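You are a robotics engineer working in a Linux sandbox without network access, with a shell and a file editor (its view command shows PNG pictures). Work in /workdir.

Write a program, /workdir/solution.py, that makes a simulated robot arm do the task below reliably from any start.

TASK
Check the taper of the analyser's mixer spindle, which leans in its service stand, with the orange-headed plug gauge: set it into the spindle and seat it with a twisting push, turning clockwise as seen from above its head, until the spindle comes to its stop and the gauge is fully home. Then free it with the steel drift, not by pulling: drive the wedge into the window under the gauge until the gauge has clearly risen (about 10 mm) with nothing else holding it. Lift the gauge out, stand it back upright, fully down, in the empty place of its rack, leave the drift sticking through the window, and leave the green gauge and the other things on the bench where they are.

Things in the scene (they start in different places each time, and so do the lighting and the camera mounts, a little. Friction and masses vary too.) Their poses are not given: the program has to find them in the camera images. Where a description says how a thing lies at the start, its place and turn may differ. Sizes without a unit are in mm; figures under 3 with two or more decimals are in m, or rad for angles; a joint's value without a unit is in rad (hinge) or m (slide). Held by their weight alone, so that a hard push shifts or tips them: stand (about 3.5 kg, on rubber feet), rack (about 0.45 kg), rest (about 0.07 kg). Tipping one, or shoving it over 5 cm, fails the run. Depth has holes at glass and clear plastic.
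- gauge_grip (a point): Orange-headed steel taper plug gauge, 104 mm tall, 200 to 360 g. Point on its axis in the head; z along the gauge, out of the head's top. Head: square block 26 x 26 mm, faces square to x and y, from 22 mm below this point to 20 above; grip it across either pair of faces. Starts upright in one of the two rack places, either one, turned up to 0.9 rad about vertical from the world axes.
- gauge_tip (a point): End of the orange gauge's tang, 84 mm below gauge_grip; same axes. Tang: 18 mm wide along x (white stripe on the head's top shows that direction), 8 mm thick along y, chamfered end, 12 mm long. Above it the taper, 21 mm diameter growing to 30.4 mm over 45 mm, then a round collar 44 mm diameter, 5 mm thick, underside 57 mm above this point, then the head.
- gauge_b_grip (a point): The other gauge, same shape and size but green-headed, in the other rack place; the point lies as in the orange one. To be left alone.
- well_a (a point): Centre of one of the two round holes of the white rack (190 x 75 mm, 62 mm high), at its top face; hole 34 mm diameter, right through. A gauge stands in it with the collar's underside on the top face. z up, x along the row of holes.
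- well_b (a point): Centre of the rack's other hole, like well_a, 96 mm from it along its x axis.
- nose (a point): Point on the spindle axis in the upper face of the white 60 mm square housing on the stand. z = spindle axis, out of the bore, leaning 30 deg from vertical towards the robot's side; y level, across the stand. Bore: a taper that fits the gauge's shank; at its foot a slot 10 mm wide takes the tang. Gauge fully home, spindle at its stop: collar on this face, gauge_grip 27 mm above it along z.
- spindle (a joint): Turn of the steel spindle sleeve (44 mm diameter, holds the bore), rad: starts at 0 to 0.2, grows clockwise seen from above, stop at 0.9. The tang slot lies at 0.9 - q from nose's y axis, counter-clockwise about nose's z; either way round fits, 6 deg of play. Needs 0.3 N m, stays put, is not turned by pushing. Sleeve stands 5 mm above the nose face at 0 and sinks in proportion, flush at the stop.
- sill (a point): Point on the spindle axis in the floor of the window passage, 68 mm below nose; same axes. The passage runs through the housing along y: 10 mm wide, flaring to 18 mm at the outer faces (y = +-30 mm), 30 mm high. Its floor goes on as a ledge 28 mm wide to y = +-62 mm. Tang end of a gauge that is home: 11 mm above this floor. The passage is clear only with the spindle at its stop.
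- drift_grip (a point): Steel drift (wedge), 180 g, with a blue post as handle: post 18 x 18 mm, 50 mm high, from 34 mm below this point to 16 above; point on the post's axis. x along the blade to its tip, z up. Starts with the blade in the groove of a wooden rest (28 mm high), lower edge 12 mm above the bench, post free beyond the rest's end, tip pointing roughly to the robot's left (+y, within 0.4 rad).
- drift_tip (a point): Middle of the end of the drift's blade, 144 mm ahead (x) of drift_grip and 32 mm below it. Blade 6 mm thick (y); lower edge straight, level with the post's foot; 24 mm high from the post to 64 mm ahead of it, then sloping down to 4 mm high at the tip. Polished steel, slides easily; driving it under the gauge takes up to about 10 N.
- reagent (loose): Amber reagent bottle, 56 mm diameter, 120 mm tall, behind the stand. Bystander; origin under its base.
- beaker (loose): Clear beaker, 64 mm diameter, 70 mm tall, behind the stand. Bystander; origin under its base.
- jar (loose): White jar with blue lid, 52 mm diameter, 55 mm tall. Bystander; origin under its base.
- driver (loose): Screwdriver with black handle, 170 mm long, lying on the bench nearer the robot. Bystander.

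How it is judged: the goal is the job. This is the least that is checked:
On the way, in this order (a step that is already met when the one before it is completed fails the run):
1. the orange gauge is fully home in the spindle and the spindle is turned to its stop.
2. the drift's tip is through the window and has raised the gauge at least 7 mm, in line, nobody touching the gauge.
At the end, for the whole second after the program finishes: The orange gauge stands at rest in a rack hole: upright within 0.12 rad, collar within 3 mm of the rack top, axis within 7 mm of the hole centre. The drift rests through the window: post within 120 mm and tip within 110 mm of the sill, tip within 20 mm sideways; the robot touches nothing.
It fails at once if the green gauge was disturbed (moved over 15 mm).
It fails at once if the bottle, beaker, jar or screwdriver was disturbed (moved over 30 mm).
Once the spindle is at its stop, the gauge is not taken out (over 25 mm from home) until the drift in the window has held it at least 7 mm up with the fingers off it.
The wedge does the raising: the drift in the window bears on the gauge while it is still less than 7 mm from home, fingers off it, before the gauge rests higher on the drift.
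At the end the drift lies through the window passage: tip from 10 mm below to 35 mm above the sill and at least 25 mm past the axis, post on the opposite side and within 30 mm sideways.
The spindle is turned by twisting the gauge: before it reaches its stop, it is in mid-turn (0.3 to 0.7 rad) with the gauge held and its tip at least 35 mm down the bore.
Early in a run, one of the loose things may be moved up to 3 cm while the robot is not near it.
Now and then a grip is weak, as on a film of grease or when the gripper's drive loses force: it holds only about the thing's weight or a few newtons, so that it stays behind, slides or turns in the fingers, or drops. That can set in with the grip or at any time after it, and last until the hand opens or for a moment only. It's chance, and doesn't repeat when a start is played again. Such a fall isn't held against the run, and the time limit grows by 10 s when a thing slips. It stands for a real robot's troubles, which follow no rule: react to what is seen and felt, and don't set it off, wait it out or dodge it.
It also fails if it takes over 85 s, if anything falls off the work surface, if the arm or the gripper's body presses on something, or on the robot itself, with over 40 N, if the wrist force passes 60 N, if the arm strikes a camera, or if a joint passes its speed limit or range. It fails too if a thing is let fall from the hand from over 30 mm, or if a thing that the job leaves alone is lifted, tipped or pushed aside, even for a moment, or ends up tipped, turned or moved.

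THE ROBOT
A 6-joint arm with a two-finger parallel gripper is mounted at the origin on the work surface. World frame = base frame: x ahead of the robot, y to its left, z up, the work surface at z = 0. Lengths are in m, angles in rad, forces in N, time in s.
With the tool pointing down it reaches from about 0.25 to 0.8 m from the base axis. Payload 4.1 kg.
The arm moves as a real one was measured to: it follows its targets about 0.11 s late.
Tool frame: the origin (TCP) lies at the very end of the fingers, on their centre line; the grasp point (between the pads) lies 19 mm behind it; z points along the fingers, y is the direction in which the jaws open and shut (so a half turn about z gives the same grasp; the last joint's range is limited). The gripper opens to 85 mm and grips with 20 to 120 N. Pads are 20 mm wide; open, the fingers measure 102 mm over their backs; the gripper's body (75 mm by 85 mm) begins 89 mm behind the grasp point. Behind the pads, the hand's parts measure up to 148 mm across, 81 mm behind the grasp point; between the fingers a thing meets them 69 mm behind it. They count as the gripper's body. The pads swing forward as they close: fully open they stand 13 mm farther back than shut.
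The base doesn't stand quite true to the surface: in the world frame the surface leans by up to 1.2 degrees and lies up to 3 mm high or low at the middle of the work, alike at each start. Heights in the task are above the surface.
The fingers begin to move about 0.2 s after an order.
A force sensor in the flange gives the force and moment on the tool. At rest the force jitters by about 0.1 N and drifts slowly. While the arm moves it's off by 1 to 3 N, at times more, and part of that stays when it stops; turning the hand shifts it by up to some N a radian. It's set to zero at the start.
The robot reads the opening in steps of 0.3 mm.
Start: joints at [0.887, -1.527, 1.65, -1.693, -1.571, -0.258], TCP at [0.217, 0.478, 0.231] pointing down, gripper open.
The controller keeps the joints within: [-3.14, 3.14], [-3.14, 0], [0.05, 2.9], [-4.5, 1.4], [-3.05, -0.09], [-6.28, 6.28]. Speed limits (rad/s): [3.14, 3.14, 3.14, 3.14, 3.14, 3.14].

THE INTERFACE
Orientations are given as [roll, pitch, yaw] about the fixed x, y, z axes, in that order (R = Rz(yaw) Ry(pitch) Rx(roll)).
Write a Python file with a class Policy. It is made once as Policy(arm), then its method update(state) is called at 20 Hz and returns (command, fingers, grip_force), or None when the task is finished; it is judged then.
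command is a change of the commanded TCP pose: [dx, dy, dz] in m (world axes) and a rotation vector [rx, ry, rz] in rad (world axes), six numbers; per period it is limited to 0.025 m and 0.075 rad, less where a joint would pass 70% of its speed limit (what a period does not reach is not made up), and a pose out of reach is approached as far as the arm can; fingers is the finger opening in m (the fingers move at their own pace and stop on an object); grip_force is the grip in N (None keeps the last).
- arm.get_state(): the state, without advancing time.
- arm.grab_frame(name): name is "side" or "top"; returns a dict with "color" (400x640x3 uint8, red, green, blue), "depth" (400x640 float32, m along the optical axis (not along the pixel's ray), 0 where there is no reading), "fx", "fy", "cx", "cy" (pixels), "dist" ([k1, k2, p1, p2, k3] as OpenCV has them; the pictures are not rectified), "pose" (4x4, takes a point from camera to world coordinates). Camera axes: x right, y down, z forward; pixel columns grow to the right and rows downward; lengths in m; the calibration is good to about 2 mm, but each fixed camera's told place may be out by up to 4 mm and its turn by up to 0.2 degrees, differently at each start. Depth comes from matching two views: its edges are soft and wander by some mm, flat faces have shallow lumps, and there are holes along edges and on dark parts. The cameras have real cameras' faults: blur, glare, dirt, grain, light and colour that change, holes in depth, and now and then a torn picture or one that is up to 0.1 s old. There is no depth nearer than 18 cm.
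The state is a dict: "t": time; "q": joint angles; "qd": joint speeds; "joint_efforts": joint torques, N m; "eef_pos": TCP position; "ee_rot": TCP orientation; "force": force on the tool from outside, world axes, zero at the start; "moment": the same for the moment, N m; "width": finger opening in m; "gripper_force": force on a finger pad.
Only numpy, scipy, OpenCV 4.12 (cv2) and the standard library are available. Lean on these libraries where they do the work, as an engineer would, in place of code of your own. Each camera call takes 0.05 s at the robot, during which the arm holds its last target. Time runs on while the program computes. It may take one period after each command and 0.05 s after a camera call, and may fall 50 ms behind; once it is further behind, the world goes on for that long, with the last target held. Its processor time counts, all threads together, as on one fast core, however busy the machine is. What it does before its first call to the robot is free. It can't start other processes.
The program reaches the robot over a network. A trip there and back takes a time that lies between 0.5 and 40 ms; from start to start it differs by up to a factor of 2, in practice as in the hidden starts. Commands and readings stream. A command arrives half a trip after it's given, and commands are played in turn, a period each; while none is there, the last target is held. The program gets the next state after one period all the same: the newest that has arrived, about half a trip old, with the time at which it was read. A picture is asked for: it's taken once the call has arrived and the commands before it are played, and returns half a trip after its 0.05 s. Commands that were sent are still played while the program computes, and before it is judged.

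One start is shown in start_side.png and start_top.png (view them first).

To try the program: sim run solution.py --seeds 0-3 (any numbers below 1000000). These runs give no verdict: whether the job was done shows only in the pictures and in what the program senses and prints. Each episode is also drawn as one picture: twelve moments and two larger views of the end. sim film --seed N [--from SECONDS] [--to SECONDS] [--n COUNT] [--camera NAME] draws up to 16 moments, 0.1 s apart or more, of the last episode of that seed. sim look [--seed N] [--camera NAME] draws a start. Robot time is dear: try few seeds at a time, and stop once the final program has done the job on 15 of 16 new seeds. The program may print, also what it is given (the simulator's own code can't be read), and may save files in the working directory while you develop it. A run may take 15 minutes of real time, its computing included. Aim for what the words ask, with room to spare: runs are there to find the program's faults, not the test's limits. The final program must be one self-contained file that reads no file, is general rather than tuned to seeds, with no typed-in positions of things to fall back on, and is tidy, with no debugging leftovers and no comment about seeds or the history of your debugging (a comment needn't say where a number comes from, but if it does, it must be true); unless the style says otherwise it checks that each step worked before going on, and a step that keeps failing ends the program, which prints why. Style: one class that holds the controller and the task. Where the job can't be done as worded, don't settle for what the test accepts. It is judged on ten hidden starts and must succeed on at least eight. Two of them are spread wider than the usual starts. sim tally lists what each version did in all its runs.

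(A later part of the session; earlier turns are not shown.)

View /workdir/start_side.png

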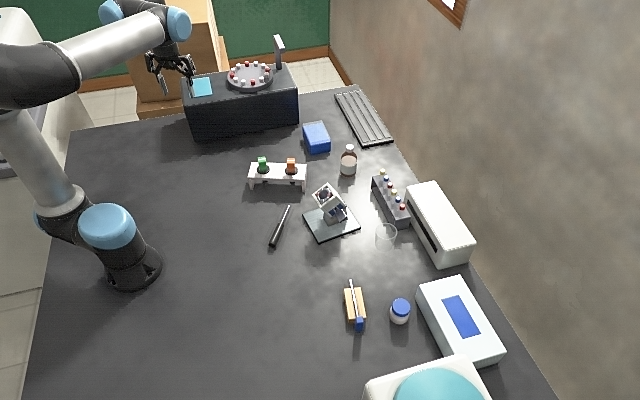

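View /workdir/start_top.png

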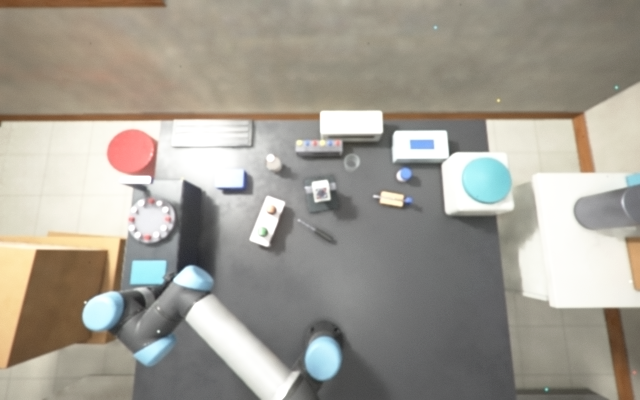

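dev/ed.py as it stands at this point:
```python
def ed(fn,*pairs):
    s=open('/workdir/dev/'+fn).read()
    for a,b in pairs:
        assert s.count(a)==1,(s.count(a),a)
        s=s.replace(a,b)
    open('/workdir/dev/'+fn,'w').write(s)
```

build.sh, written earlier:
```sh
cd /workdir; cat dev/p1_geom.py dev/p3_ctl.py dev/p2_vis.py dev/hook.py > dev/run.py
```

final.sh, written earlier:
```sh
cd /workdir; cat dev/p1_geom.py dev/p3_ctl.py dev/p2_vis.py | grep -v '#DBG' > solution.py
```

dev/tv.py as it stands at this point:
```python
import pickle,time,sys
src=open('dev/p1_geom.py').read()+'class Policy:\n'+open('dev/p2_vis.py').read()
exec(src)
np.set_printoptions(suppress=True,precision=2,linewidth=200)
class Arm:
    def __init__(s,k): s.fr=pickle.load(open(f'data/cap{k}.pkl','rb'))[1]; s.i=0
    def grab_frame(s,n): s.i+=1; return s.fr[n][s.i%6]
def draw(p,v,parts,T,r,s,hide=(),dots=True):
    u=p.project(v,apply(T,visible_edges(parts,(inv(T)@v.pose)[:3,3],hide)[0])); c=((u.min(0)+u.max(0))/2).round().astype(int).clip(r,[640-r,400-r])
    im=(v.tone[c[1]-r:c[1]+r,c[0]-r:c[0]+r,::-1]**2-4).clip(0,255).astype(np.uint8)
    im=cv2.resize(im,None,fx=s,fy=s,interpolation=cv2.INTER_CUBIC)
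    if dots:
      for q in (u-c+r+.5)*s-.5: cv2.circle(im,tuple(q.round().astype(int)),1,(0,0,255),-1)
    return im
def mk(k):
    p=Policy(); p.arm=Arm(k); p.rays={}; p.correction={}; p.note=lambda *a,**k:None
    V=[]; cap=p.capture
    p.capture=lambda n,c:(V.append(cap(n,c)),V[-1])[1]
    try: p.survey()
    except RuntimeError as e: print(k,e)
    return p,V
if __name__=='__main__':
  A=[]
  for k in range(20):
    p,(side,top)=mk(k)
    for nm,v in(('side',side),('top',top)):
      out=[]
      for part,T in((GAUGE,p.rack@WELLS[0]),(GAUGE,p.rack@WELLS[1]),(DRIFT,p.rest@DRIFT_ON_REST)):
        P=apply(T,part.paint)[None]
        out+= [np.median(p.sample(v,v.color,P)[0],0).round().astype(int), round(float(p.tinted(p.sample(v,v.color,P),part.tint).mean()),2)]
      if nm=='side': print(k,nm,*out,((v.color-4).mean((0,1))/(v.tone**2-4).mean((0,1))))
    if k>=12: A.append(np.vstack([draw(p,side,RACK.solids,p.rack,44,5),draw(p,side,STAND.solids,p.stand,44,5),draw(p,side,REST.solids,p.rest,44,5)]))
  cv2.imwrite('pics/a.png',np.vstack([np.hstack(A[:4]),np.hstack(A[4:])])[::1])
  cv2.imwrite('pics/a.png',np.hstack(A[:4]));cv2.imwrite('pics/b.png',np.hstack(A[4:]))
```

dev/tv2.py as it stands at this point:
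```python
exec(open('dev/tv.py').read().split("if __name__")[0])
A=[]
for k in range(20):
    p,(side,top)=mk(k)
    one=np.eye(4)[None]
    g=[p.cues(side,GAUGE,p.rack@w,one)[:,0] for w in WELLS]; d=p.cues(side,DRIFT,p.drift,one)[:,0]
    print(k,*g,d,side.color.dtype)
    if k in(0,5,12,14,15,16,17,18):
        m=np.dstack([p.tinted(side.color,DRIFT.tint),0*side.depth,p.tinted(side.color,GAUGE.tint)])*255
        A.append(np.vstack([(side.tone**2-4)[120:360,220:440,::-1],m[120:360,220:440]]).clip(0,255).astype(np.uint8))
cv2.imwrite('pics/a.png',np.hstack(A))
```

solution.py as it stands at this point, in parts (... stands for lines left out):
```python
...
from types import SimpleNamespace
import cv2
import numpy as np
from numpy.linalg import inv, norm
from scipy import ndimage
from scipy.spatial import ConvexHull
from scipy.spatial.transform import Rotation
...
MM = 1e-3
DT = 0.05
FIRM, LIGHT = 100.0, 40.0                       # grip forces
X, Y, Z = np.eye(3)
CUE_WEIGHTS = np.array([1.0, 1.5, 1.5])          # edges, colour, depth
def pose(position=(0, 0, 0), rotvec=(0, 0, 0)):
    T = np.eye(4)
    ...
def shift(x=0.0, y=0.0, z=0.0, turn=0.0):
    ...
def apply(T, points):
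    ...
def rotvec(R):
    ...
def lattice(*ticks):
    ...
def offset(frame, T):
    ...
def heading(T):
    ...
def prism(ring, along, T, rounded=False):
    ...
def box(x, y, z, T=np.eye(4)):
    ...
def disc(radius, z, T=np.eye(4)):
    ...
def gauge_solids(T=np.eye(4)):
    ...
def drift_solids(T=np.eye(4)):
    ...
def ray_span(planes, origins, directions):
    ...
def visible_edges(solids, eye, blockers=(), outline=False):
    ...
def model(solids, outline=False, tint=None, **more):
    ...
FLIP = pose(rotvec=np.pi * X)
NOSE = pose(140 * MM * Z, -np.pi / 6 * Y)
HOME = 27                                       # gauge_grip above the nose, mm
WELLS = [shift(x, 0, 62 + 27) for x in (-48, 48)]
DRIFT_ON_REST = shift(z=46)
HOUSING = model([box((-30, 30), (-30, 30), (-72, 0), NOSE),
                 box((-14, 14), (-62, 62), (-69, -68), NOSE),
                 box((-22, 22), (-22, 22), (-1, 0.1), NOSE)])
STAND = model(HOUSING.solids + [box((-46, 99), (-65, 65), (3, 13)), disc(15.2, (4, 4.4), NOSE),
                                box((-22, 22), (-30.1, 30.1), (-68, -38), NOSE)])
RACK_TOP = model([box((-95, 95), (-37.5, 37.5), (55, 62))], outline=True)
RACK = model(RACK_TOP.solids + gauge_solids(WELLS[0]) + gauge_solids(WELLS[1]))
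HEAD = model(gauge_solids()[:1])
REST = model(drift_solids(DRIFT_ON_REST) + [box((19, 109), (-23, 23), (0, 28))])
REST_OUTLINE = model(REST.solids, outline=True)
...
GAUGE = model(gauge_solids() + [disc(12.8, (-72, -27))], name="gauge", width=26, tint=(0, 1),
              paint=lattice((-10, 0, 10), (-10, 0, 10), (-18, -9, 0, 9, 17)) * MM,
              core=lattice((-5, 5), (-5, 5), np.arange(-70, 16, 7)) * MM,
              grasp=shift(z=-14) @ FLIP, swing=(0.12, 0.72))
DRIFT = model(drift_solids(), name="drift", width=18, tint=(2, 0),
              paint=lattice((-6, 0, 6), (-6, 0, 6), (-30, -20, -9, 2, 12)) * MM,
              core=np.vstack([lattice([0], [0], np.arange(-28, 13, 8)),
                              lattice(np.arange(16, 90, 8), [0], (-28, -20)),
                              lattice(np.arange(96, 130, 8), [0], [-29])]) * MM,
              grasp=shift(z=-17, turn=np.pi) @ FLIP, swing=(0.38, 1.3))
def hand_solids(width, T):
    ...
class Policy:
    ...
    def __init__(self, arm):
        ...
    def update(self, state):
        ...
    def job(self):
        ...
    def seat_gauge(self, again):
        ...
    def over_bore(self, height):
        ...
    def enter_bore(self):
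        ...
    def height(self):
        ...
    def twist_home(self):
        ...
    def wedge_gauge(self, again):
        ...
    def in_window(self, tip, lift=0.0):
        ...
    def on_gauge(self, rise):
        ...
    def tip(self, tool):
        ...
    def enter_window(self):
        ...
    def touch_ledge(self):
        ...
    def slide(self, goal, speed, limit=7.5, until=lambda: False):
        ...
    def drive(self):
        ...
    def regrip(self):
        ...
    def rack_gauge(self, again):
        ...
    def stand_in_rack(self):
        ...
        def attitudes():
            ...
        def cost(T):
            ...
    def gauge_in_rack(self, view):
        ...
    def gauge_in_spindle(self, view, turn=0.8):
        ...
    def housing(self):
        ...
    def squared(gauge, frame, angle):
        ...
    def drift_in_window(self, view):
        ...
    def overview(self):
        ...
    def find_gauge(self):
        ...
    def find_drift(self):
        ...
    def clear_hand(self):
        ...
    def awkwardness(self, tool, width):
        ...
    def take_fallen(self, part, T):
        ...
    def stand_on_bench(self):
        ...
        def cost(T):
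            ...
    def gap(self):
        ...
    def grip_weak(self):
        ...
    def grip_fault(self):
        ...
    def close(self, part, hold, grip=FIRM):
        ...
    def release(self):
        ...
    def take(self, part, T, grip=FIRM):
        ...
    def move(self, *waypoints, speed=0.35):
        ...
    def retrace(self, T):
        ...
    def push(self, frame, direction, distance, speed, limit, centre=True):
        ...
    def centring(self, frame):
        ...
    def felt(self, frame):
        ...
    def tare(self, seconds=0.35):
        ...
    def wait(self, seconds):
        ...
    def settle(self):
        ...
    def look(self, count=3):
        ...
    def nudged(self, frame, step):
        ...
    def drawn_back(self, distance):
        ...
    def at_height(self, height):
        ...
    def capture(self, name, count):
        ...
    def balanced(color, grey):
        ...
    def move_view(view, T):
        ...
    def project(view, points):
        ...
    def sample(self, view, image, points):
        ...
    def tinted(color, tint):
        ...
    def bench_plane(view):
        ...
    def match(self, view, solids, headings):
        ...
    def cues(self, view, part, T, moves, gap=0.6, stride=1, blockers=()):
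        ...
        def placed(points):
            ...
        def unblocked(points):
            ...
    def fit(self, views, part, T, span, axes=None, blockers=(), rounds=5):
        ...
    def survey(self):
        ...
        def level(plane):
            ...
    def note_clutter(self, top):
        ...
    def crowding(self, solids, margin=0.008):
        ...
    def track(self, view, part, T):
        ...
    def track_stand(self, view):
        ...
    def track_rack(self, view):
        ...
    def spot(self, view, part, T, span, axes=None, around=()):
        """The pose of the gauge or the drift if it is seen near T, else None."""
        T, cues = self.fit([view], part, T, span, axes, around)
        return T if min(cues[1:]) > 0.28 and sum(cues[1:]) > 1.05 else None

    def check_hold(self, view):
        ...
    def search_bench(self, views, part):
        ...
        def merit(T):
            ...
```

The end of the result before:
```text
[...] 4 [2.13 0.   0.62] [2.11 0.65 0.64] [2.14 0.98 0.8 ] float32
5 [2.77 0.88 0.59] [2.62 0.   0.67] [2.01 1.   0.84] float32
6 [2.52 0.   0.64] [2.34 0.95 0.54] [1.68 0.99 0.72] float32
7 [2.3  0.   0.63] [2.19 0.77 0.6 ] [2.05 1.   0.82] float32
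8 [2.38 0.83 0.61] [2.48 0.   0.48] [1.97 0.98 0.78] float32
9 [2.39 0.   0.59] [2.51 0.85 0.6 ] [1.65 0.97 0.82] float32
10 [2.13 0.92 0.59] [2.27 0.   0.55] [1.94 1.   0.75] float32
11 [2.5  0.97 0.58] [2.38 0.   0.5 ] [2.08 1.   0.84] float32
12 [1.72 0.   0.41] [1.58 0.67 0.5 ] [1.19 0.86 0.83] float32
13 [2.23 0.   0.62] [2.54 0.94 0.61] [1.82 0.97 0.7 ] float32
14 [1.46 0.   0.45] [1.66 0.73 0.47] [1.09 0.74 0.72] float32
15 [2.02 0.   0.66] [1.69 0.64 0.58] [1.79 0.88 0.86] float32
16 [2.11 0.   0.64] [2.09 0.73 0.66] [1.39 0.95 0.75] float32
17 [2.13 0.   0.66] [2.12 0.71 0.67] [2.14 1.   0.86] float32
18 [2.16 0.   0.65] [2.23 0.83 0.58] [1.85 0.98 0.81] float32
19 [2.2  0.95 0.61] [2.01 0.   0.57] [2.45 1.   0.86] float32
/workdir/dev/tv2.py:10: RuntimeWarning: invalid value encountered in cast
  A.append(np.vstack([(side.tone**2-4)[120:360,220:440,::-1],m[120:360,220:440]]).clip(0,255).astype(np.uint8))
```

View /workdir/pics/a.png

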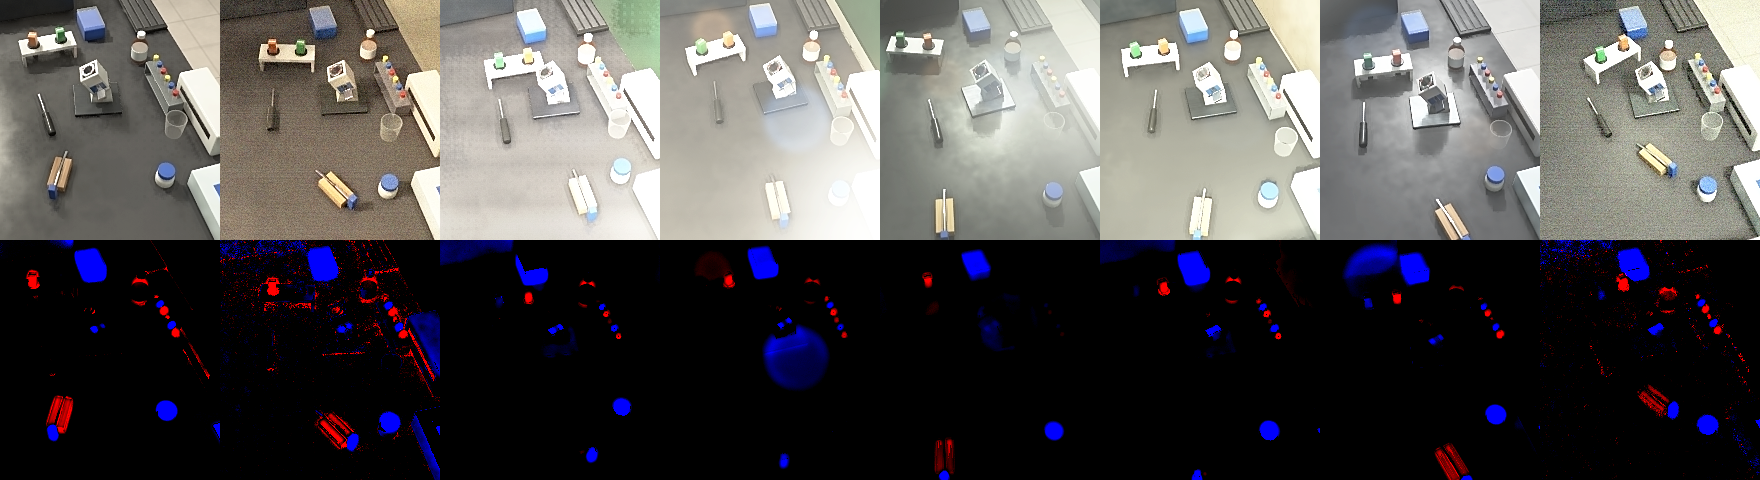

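```bash
cd /workdir; sh dev/build.sh; sh dev/final.sh; sim run dev/run.py --seeds 104,217,218
```

```text
seed 104: ran (56.4 s, 1.79 s of it while the program computed)
  peaks (forces smoothed over 0.04 s; joint_speed as a share of its limit): {'wrist_N': 16.67, 'joint_speed': 0.46}
  printed:
    /workdir/data/r745204
    half [1.81 0.33 0.02]
        0 3.4 spot gauge [2.33 0.76 0.87]
    grip gauge -0.1 26.5 99 None
        1 9.5 hand gauge [2.2  0.92 0.89] [2.24 0.94 0.91] [ 1.31 -1.31  3.  ] [ 1.88 -1.12  2.63] [ 0.    0.06 -0.  ] False
    seated [ 4.14  4.47 24.54] -1.9087005564126927 0.33790422961779587 None
    stand [ 0. -0. -0.] -1.9059891088432285e-17
        2 21.3 spot gauge [1.86 0.87 0.93]
    home [-1.12  0.   26.19]
        3 23.7 spot drift [1.35 0.99 0.56]
    grip drift 1.54 18.1 100 None
        4 28.4 hand drift [1.73 1.   0.93] [1.73 1.   0.96] [-2.81  1.5   7.69] [-2.25  1.87  6.37] [-0.    0.01  0.  ] False
    touch -2.426151481724843
    onset 19.630816595935336
    driven [-0.63 61.75 -2.01] [  0.33 -12.67   0.05] 17.937709847927092 42.63212442398071
    stand [-0.38  0.37 -0.  ] -0.007499189461588769
        5 42.3 spot gauge [1.79 0.89 0.94]
        6 42.3 spot drift [1.64 1.   0.75]
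    rise 9.375000000000082 [-2.25  0.   35.56] tip 62.62500000000007
    Gauge seen 9.4 mm up, the drift's tip 63 mm past the axis.
    grip gauge -1.89 26.0 100 None
        7 48.3 hand gauge [1.99 0.82 0.82] [2.   0.8  0.87] [ 0.94 -2.06 -2.62] [ 2.25 -2.25 -2.25] [-0.    0.07 -0.  ] False
    rack [-0.73 -9.92 -0.  ] 1.5997776985168457 1.6035500764846802
    placed [0.   0.   3.92]
        8 54.9 spot gauge [2.34 0.68 0.81]
        9 54.9 spot drift [1.6  1.   0.77]
    end tip [  0.5   62.06 -34.  ]
    Done at 54.9 s.
seed 217: ran (56.67 s, 1.89 s of it while the program computed)
  peaks (forces smoothed over 0.04 s; joint_speed as a share of its limit): {'wrist_N': 19.17, 'joint_speed': 0.34}
  printed:
    /workdir/data/r509777
    half [1.28 3.37 0.06]
        0 3.0 spot gauge [1.99 0.74 0.91]
    grip gauge 0.34 26.2 99 None
        1 9.5 hand gauge [1.51 0.83 0.83] [1.56 0.81 0.83] [-0.75 -0.75  0.  ] [-0.75 -0.38 -0.37] [-0.    0.04  0.  ] False
    seated [ 1.81  0.33 25.29] -1.8868604039988937 0.3160640772039969 None
    stand [-0.38  0.19  0.  ] 0.003749360521485359
        2 21.2 spot gauge [2.04 0.8  0.71]
    home [ 0.    0.   26.38]
        3 23.8 spot drift [1.22 0.99 0.61]
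    grip drift 1.53 17.8 100 None
        4 28.7 hand drift [1.33 0.98 0.92] [1.35 1.   0.93] [-1.12  0.94  3.19] [-1.5   0.38  1.88] [ 0.   -0.13 -0.  ] False
    touch -3.2351884863016664
    onset 24.922404617579872
    driven [-0.   65.15 -2.72] [  0.02 -13.08   0.97] 17.94299385511875 42.74455010890961
    stand [ 0. -0.  0.] -0.003749358148766558
        5 41.3 spot gauge [1.83 0.8  0.76]
        6 41.3 spot drift [1.49 1.   0.54]
    rise 8.062499999999915 [-3.    0.   34.44] tip 58.50000000000003
    Gauge seen 8.1 mm up, the drift's tip 59 mm past the axis.
    grip gauge -1.67 26.0 100 None
        7 47.1 hand gauge [1.35 0.85 0.76] [1.41 0.77 0.77] [-1.88  3.19 -6.94] [-2.25  1.12 -5.62] [0.   0.07 0.  ] False
    rack [-0.19 -0.56 -0.  ] 1.4391945600509644 1.436445951461792
    placed [-0.    0.   -3.73]
        8 55.1 spot gauge [2.01 0.78 0.94]
        9 55.1 spot drift [1.27 1.   0.46]
    end tip [ -0.06  60.94 -34.  ]
    Done at 55.1 s.
seed 218: ran (55.08 s, 1.85 s of it while the program computed)
  peaks (forces smoothed over 0.04 s; joint_speed as a share of its limit): {'wrist_N': 18.3, 'joint_speed': 0.33}
  printed:
    /workdir/data/r244571
    half [ 1.75 -2.87 -0.01]
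        0 3.5 spot gauge [2.06 0.61 0.81]
    grip gauge -0.1 26.3 99 None
        1 9.6 hand gauge [1.21 0.64 0.88] [1.21 0.63 0.87] [-1.31 -0.56 -0.75] [-0.75  0.   -1.13] [-0.    0.05  0.  ] False
    seated [-0.44  0.49 26.43] -1.9257364814641336 0.354940154669237 None
    stand [0. 0. 0.] 2.050535056571445e-18
        2 21.1 spot gauge [1.33 0.42 0.97]
    home [ 0.    0.   26.75]
        3 23.6 spot drift [1.61 0.84 0.79]
    grip drift 1.38 17.8 100 None
        4 28.7 hand drift [1.54 0.   1.  ] [1.5  0.   0.99] [-1.69 -0.75  5.06] [-1.88 -0.75  3.37] [ 0.   -0.05 -0.  ] False
    touch -0.5864758027530348
    onset 19.487587063163577
    driven [ 0.   60.7  -0.84] [ -0.44 -11.95   0.53] 17.953744241833686 42.97328174114227
    stand [ 0.19 -0.19 -0.  ] -0.003749516209800801
        5 40.9 spot gauge [1.38 0.62 0.96]
        6 40.9 spot drift [1.21 0.88 0.69]
    rise 9.56250000000001 [-1.5   0.   36.31] tip 59.812500000000014
    Gauge seen 9.6 mm up, the drift's tip 60 mm past the axis.
    grip gauge -1.73 26.0 100 None
        7 46.7 hand gauge [1.44 0.53 0.75] [1.37 0.55 0.78] [ 0.38  0.19 -2.81] [ 1.88  0.   -2.25] [-0.    0.06 -0.  ] False
    rack [ 0.19 -0.19  0.  ] 2.2065227031707764 2.202216625213623
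    placed [-0.    0.    2.12]
        8 53.5 spot gauge [2.07 0.8  0.81]
        9 53.5 spot drift [1.18 0.9  0.68]
    end tip [ -1.94  59.81 -34.  ]
    Done at 53.5 s.
seed 104 drawn, picture: /workdir/pics/film_75_104.png
seed 217 drawn, picture: /workdir/pics/film_75_217.png
seed 218 drawn, picture: /workdir/pics/film_75_218.png
3 run
```

```bash
cd /workdir; grep -h " spot " data/inj_*.txt | awk '{gsub(/[\[\]]/," "); if ($6<0.3) print $4,$5,$6,$7}' | sort -k4 -n | tail -20
cat > dev/tv3.py <<'E'
exec(open('dev/tv.py').read().split("if __name__")[0])
# absent parts: gauge in the empty spindle, drift in the empty window
for k in range(20):
    p,(side,top)=mk(k); h=[box((-30,30),(-30,30),(-80,-1),p.nose)]
    _,a=p.fit([side],GAUGE,p.nose@shift(z=35,turn=-np.pi/2),(3,0,15,0,0,.8),p.nose,h)
    _,b=p.fit([side],DRIFT,p.nose@shift(-2.5,-105,-34,np.pi/2),(36,3,0,0,0,0),None,h)
    print(k,a,b)
E
python3 dev/tv3.py | grep -v half
```

```text
drift 1.82 0. 0.01
drift 1.84 0. 0.01
drift 1.98 0. 0.02
drift 1.91 0. 0.03
drift 1.93 0. 0.03
drift 1.93 0. 0.04
gauge 1.16 0. 0.06
gauge 1.37 0. 0.08
gauge 1.43 0. 0.09
gauge 1.63 0. 0.09
gauge 1.39 0. 0.11
gauge 1.68 0.01 0.14
gauge 1.22 0. 0.19
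gauge 1.64 0.01 0.19
drift 1.73 0. 0.21
gauge 1.58 0.04 0.23
gauge 1.68 0.02 0.24
0 [1.85 0.01 0.11] [1.41 0.   0.06]
1 [1.87 0.01 0.06] [1.14 0.08 0.1 ]
2 [1.88 0.28 0.09] [1.35 0.35 0.  ]
3 [1.27 0.06 0.08] [1.51 0.27 0.  ]
4 [1.96 0.05 0.11] [1.3  0.41 0.  ]
5 [2.06 0.19 0.08] [1.51 0.07 0.05]
6 [1.45 0.18 0.11] [1.25 0.24 0.03]
7 [1.72 0.   0.05] [1.18 0.   0.  ]
8 [1.53 0.   0.09] [1.28 0.36 0.  ]
9 [1.73 0.01 0.09] [1.31 0.01 0.02]
10 [1.52 0.   0.06] [1.17 0.   0.04]
11 [1.56 0.   0.11] [1.64 0.25 0.  ]
12 [1.2  0.   0.11] [0.99 0.1  0.  ]
13 [1.96 0.12 0.08] [1.33 0.18 0.  ]
14 [1.08 0.   0.08] [0.81 0.58 0.06]
15 [1.19 0.   0.08] [0.69 0.23 0.  ]
16 [1.3  0.   0.09] [1.27 0.45 0.03]
17 [1.34 0.01 0.08] [0.99 0.09 0.05]
18 [1.74 0.   0.09] [1.54 0.38 0.  ]
19 [1.8  0.07 0.09] [1.01 0.08 0.01]
```

```bash
cd /workdir/dev; python3 - <<'E'
from ed import ed
ed('p2_vis.py',
('''        return T if min(cues[1:]) > 0.28 and sum(cues[1:]) > 1.05 else None
''','''        _, colour, depth = cues                 # glare can hide the colour, but not a clear shape
        return T if depth > 0.7 or (min(colour, depth) > 0.28 and colour + depth > 1.05) else None
'''))
E
cd ..; sh dev/build.sh; sh dev/final.sh; python3 -m py_compile solution.py; awk 'length>100{print FNR": "$0}' solution.py; sim run solution.py --seeds 108-111; sim run solution.py --seeds 112-115
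```

```text
seed 108: ran (54.77 s, 1.6 s of it while the program computed)
  peaks (forces smoothed over 0.04 s; joint_speed as a share of its limit): {'wrist_N': 19.06, 'joint_speed': 0.42}
  printed:
    Gauge seen 8.8 mm up, the drift's tip 59 mm past the axis.
    Done at 53.3 s.
seed 109: ran (55.61 s, 1.9 s of it while the program computed)
  peaks (forces smoothed over 0.04 s; joint_speed as a share of its limit): {'wrist_N': 21.63, 'joint_speed': 0.33}
  printed:
    Gauge seen 8.6 mm up, the drift's tip 59 mm past the axis.
    Done at 54.1 s.
seed 110: ran (56.22 s, 1.73 s of it while the program computed)
  peaks (forces smoothed over 0.04 s; joint_speed as a share of its limit): {'wrist_N': 14.29, 'joint_speed': 0.41}
  printed:
    Gauge seen 9.9 mm up, the drift's tip 54 mm past the axis.
    Done at 54.7 s.
seed 111: ran (54.79 s, 1.66 s of it while the program computed)
  peaks (forces smoothed over 0.04 s; joint_speed as a share of its limit): {'wrist_N': 15.84, 'joint_speed': 0.39}
  printed:
    Gauge seen 8.2 mm up, the drift's tip 61 mm past the axis.
    Done at 53.3 s.
seed 108 drawn, picture: /workdir/pics/film_79_108.png
seed 109 drawn, picture: /workdir/pics/film_79_109.png
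seed 110 drawn, picture: /workdir/pics/film_79_110.png
seed 111 drawn, picture: /workdir/pics/film_79_111.png
4 run
seed 112: ran (56.3 s, 1.59 s of it while the program computed)
  peaks (forces smoothed over 0.04 s; joint_speed as a share of its limit): {'wrist_N': 15.56, 'joint_speed': 0.45}
  printed:
    Gauge seen 7.9 mm up, the drift's tip 59 mm past the axis.
    Done at 54.8 s.
seed 113: ran (54.94 s, 1.61 s of it while the program computed)
  peaks (forces smoothed over 0.04 s; joint_speed as a share of its limit): {'wrist_N': 13.81, 'joint_speed': 0.36}
  printed:
    Gauge seen 8.8 mm up, the drift's tip 59 mm past the axis.
    Done at 53.5 s.
seed 114: ran (53.41 s, 1.6 s of it while the program computed)
  peaks (forces smoothed over 0.04 s; joint_speed as a share of its limit): {'wrist_N': 18.09, 'joint_speed': 0.43}
  printed:
    Gauge seen 7.1 mm up, the drift's tip 59 mm past the axis.
    Done at 51.9 s.
seed 115: ran (53.08 s, 1.52 s of it while the program computed)
  peaks (forces smoothed over 0.04 s; joint_speed as a share of its limit): {'wrist_N': 15.74, 'joint_speed': 0.43}
  printed:
    Gauge seen 8.8 mm up, the drift's tip 59 mm past the axis.
    Done at 51.6 s.
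seed 112 drawn, picture: /workdir/pics/film_83_112.png
seed 113 drawn, picture: /workdir/pics/film_83_113.png
seed 114 drawn, picture: /workdir/pics/film_83_114.png
seed 115 drawn, picture: /workdir/pics/film_83_115.png
4 run
```

```bash
cd /workdir; sim run solution.py --seeds 116-119; sim run solution.py --seeds 120-123
```

```text
seed 116: ran (56.26 s, 1.71 s of it while the program computed)
  peaks (forces smoothed over 0.04 s; joint_speed as a share of its limit): {'wrist_N': 19.34, 'joint_speed': 0.33}
  printed:
    Gauge seen 8.1 mm up, the drift's tip 59 mm past the axis.
    Done at 54.7 s.
seed 117: ran (55.59 s, 1.74 s of it while the program computed)
  peaks (forces smoothed over 0.04 s; joint_speed as a share of its limit): {'wrist_N': 15.86, 'joint_speed': 0.47}
  printed:
    Gauge seen 8.6 mm up, the drift's tip 60 mm past the axis.
    Done at 54.1 s.
seed 118: ran (55.81 s, 1.62 s of it while the program computed)
  peaks (forces smoothed over 0.04 s; joint_speed as a share of its limit): {'wrist_N': 14.45, 'joint_speed': 0.38}
  printed:
    Gauge seen 7.7 mm up, the drift's tip 59 mm past the axis.
    Done at 54.4 s.
seed 119: ran (56.6 s, 1.58 s of it while the program computed)
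  peaks (forces smoothed over 0.04 s; joint_speed as a share of its limit): {'wrist_N': 15.1, 'joint_speed': 0.33}
  printed:
    Gauge seen 9.9 mm up, the drift's tip 62 mm past the axis.
    Done at 55.1 s.
seed 116 drawn, picture: /workdir/pics/film_87_116.png
seed 117 drawn, picture: /workdir/pics/film_87_117.png
seed 118 drawn, picture: /workdir/pics/film_87_118.png
seed 119 drawn, picture: /workdir/pics/film_87_119.png
4 run
seed 120: ran (54.23 s, 1.77 s of it while the program computed)
  peaks (forces smoothed over 0.04 s; joint_speed as a share of its limit): {'wrist_N': 15.53, 'joint_speed': 0.45}
  printed:
    Gauge seen 6.9 mm up, the drift's tip 57 mm past the axis.
    Done at 52.7 s.
seed 121: ran (55.58 s, 1.68 s of it while the program computed)
  peaks (forces smoothed over 0.04 s; joint_speed as a share of its limit): {'wrist_N': 15.01, 'joint_speed': 0.34}
  printed:
    Gauge seen 9.6 mm up, the drift's tip 59 mm past the axis.
    Done at 54.0 s.
seed 122: ran (64.35 s, 1.72 s of it while the program computed)
  peaks (forces smoothed over 0.04 s; joint_speed as a share of its limit): {'wrist_N': 15.43, 'joint_speed': 0.33}
  printed:
    41.6 s, wedge_gauge: the gauge has risen by only 3 mm
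    Gauge seen 8.6 mm up, the drift's tip 60 mm past the axis.
    Done at 62.8 s.
seed 123: ran (54.43 s, 1.62 s of it while the program computed)
  peaks (forces smoothed over 0.04 s; joint_speed as a share of its limit): {'wrist_N': 15.73, 'joint_speed': 0.39}
  printed:
    Gauge seen 8.2 mm up, the drift's tip 59 mm past the axis.
    Done at 52.9 s.
seed 120 drawn, picture: /workdir/pics/film_91_120.png
seed 121 drawn, picture: /workdir/pics/film_91_121.png
seed 122 drawn, picture: /workdir/pics/film_91_122.png
seed 123 drawn, picture: /workdir/pics/film_91_123.png
4 run
```

```bash
cd /workdir; python3 - <<'E'
import cv2,glob,numpy as np
ims=[]
for s in range(108,124):
    im=cv2.imread(glob.glob(f'pics/film_*_{s}.png')[0])[675:,600:][110:350,170:430]
    im=cv2.resize(im,None,fx=1.75,fy=1.75,interpolation=cv2.INTER_CUBIC); cv2.putText(im,str(s),(4,20),0,.7,(0,0,255),2); ims.append(im)
cv2.imwrite('pics/a.png',np.vstack([np.hstack(ims[i:i+4]) for i in range(0,16,4)]))
E
sim tally | tail -8; sim film --seed 122 --from 33 --to 52 --n 16
```

View /workdir/pics/a.png

```text
version 24, dev/q90.py: 1 runs, on seeds 30; peak wrist force 16 N, highest fall 0 mm, largest shift of a thing to be left alone 0 mm
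version 25, dev/inj_C.py: 1 runs, on seeds 31; peak wrist force 18 N, highest fall 127 mm, largest shift of a thing to be left alone 0 mm
version 26, dev/inj_B.py: 1 runs, on seeds 32; peak wrist force 15 N, highest fall 0 mm, largest shift of a thing to be left alone 0 mm
version 27, dev/inj_E.py: 1 runs, on seeds 33; peak wrist force 17 N, highest fall 107 mm, largest shift of a thing to be left alone 0 mm
version 28, dev/inj_E.py: 1 runs, on seeds 34; peak wrist force 14 N, highest fall 115 mm, largest shift of a thing to be left alone 0 mm
version 29, solution.py: 8 runs, on seeds 100-107; peak wrist force 21 N, highest fall 0 mm, largest shift of a thing to be left alone 3 mm
version 30, dev/run.py: 3 runs, on seeds 104,217-218; peak wrist force 19 N, highest fall 0 mm, largest shift of a thing to be left alone 2 mm
version 31, solution.py as it stands: 16 runs, on seeds 108-123; peak wrist force 22 N, highest fall 0 mm, largest shift of a thing to be left alone 3 mm
picture: /workdir/pics/part_2_122.png
```

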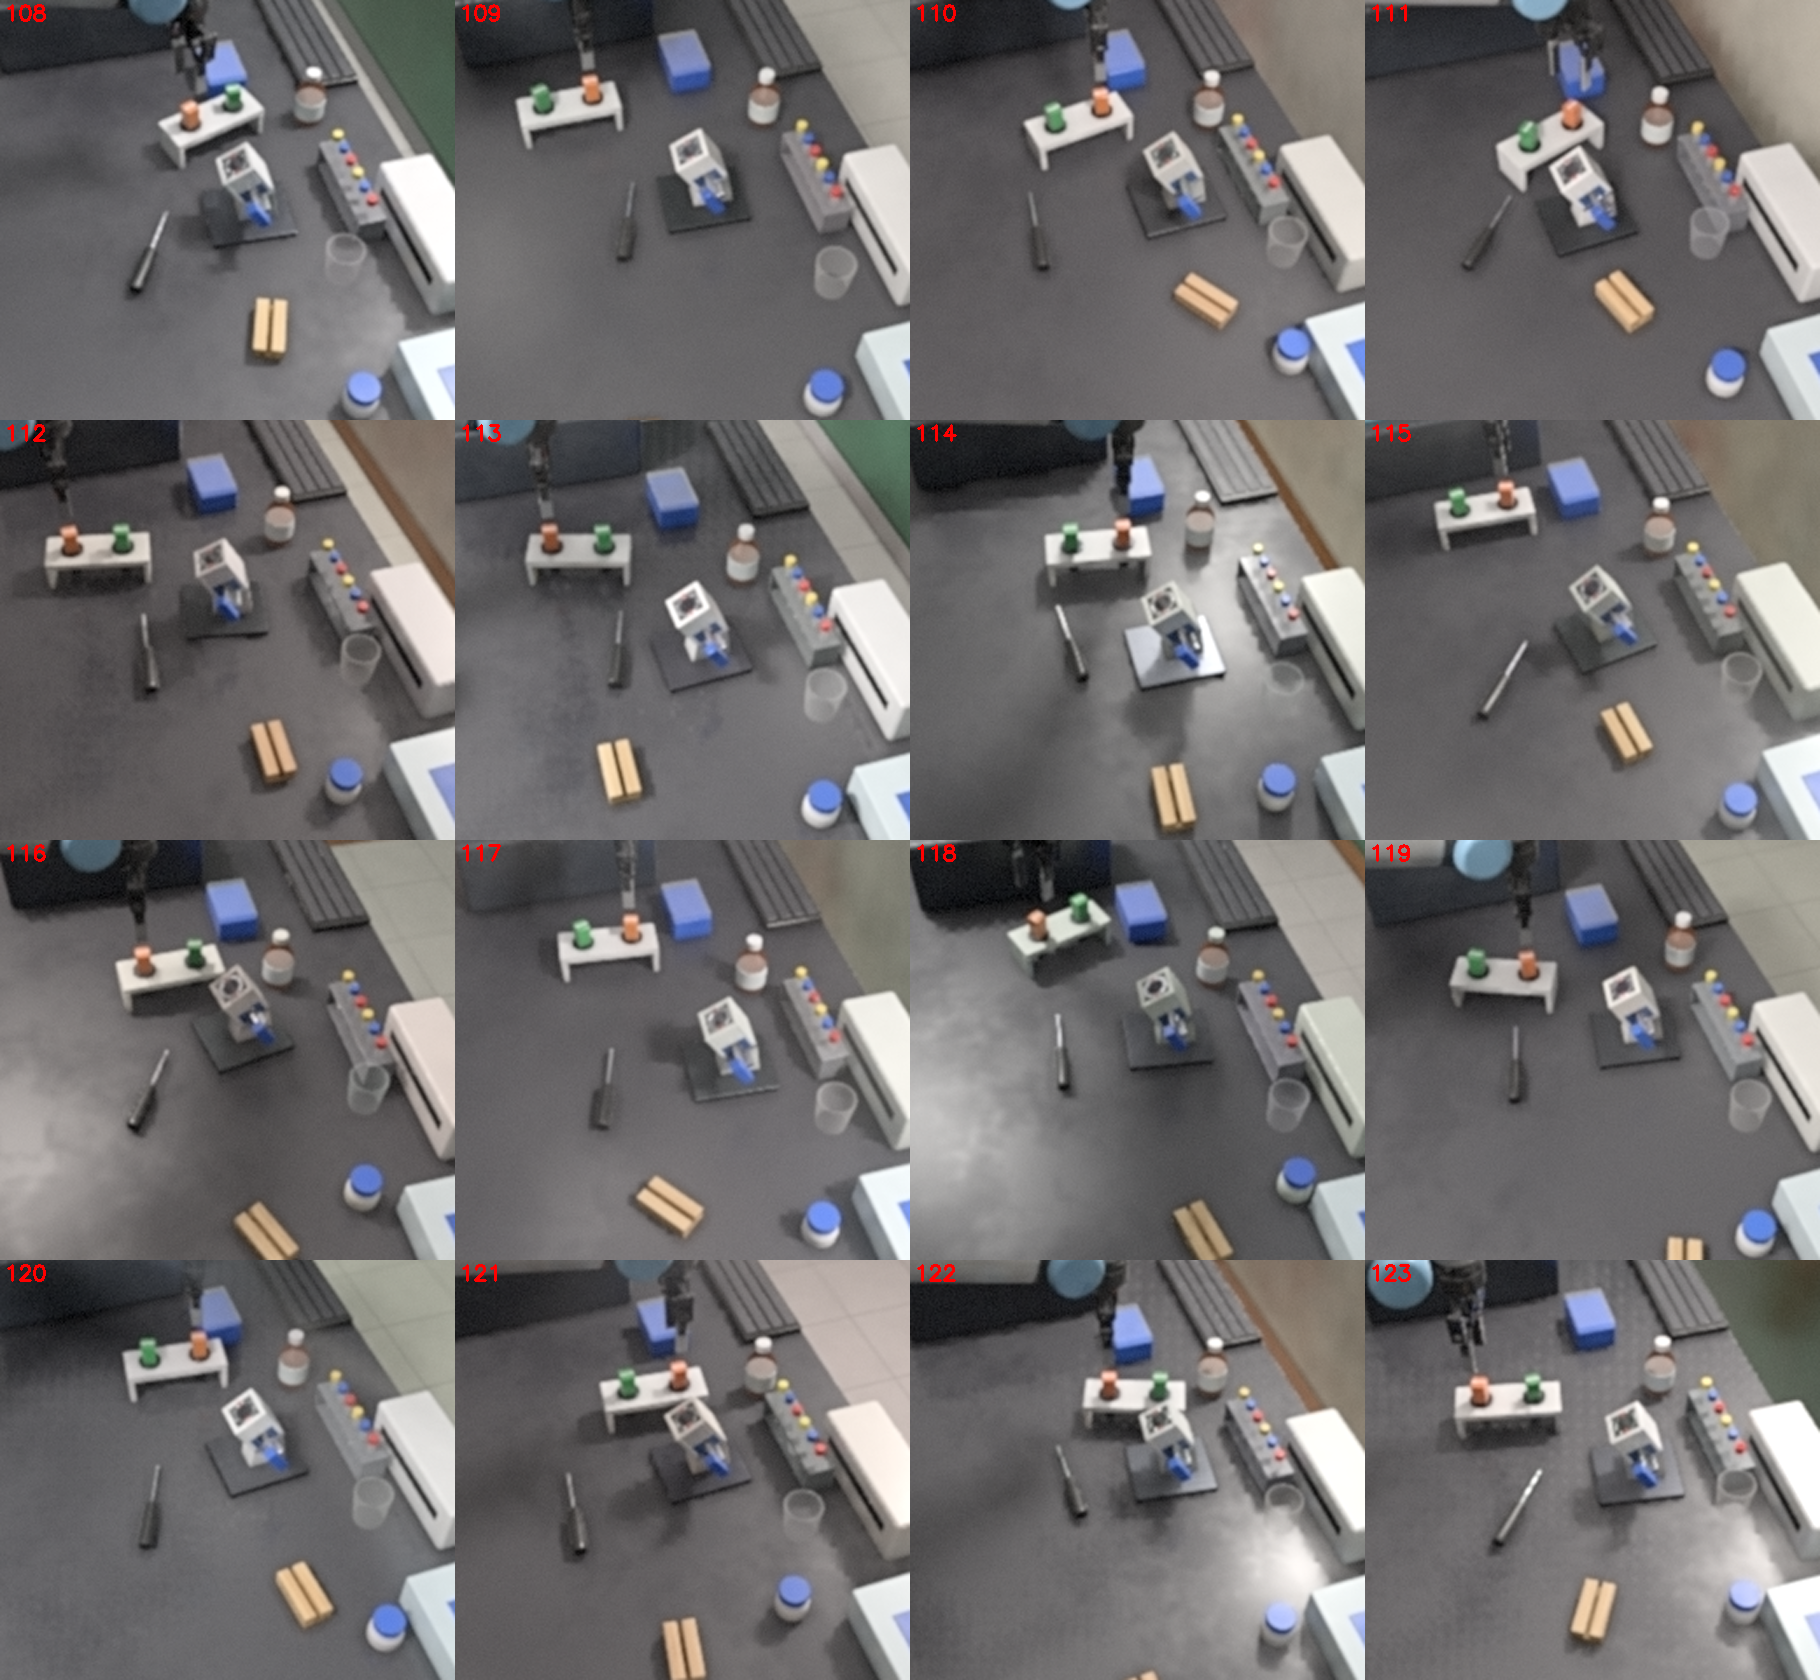

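View /workdir/pics/part_2_122.png

```bash
cd /workdir; grep -n -i "print(\|seed\|open(\|DBG\|^class \|^import\|^from" solution.py; wc -l solution.py
```

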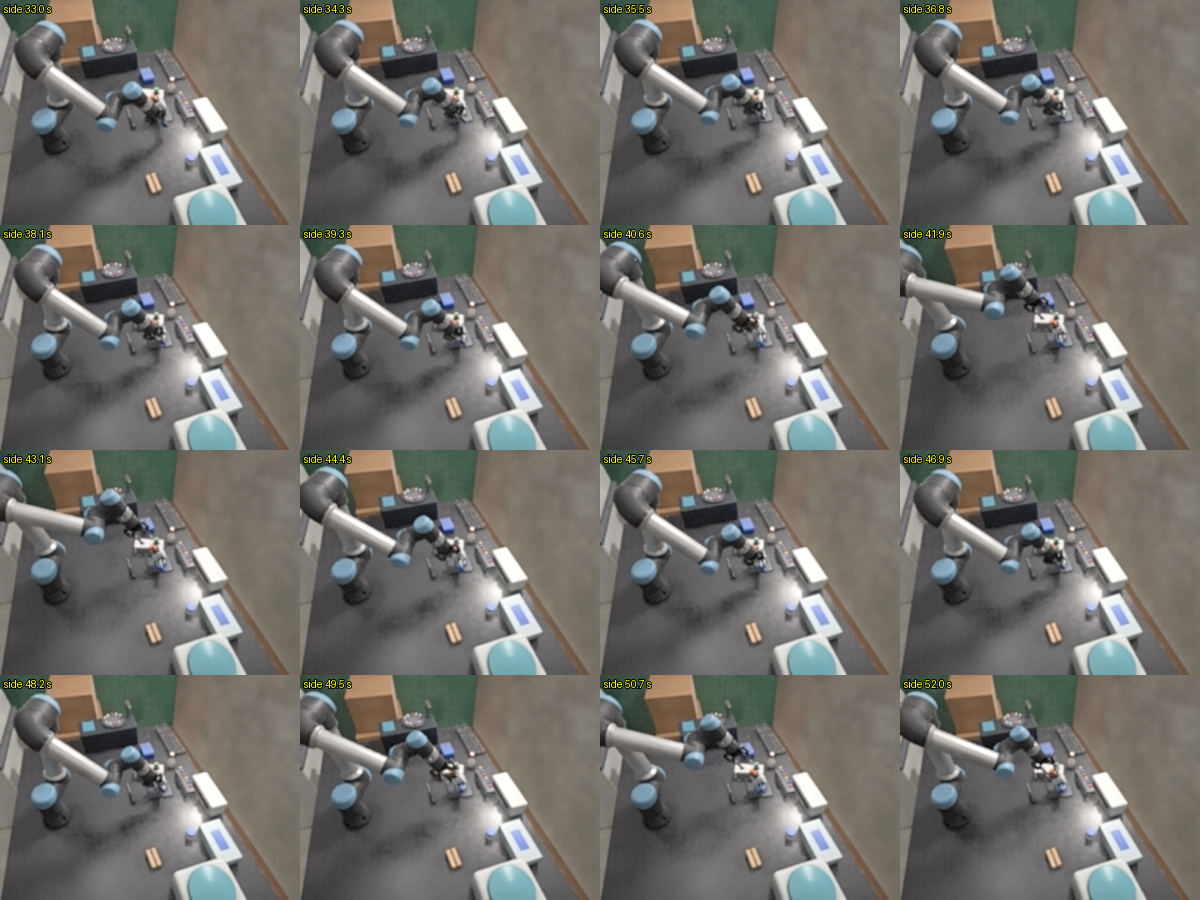

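```text
8:from types import SimpleNamespace
10:import cv2
11:import numpy as np
12:from numpy.linalg import inv, norm
13:from scipy import ndimage
14:from scipy.spatial import ConvexHull
15:from scipy.spatial.transform import Rotation
158:class Policy:
191:            print(f"Stopped at {state['t']:.1f} s: {error}")
210:                    print(f"{self.state['t']:.1f} s, {step.__name__}: {trouble}")
213:        print(f"Done at {self.state['t']:.1f} s.")
333:        print(f"Gauge seen {rise:.1f} mm up, the drift's tip {depth:.0f} mm past the axis.")
1046 solution.py
```

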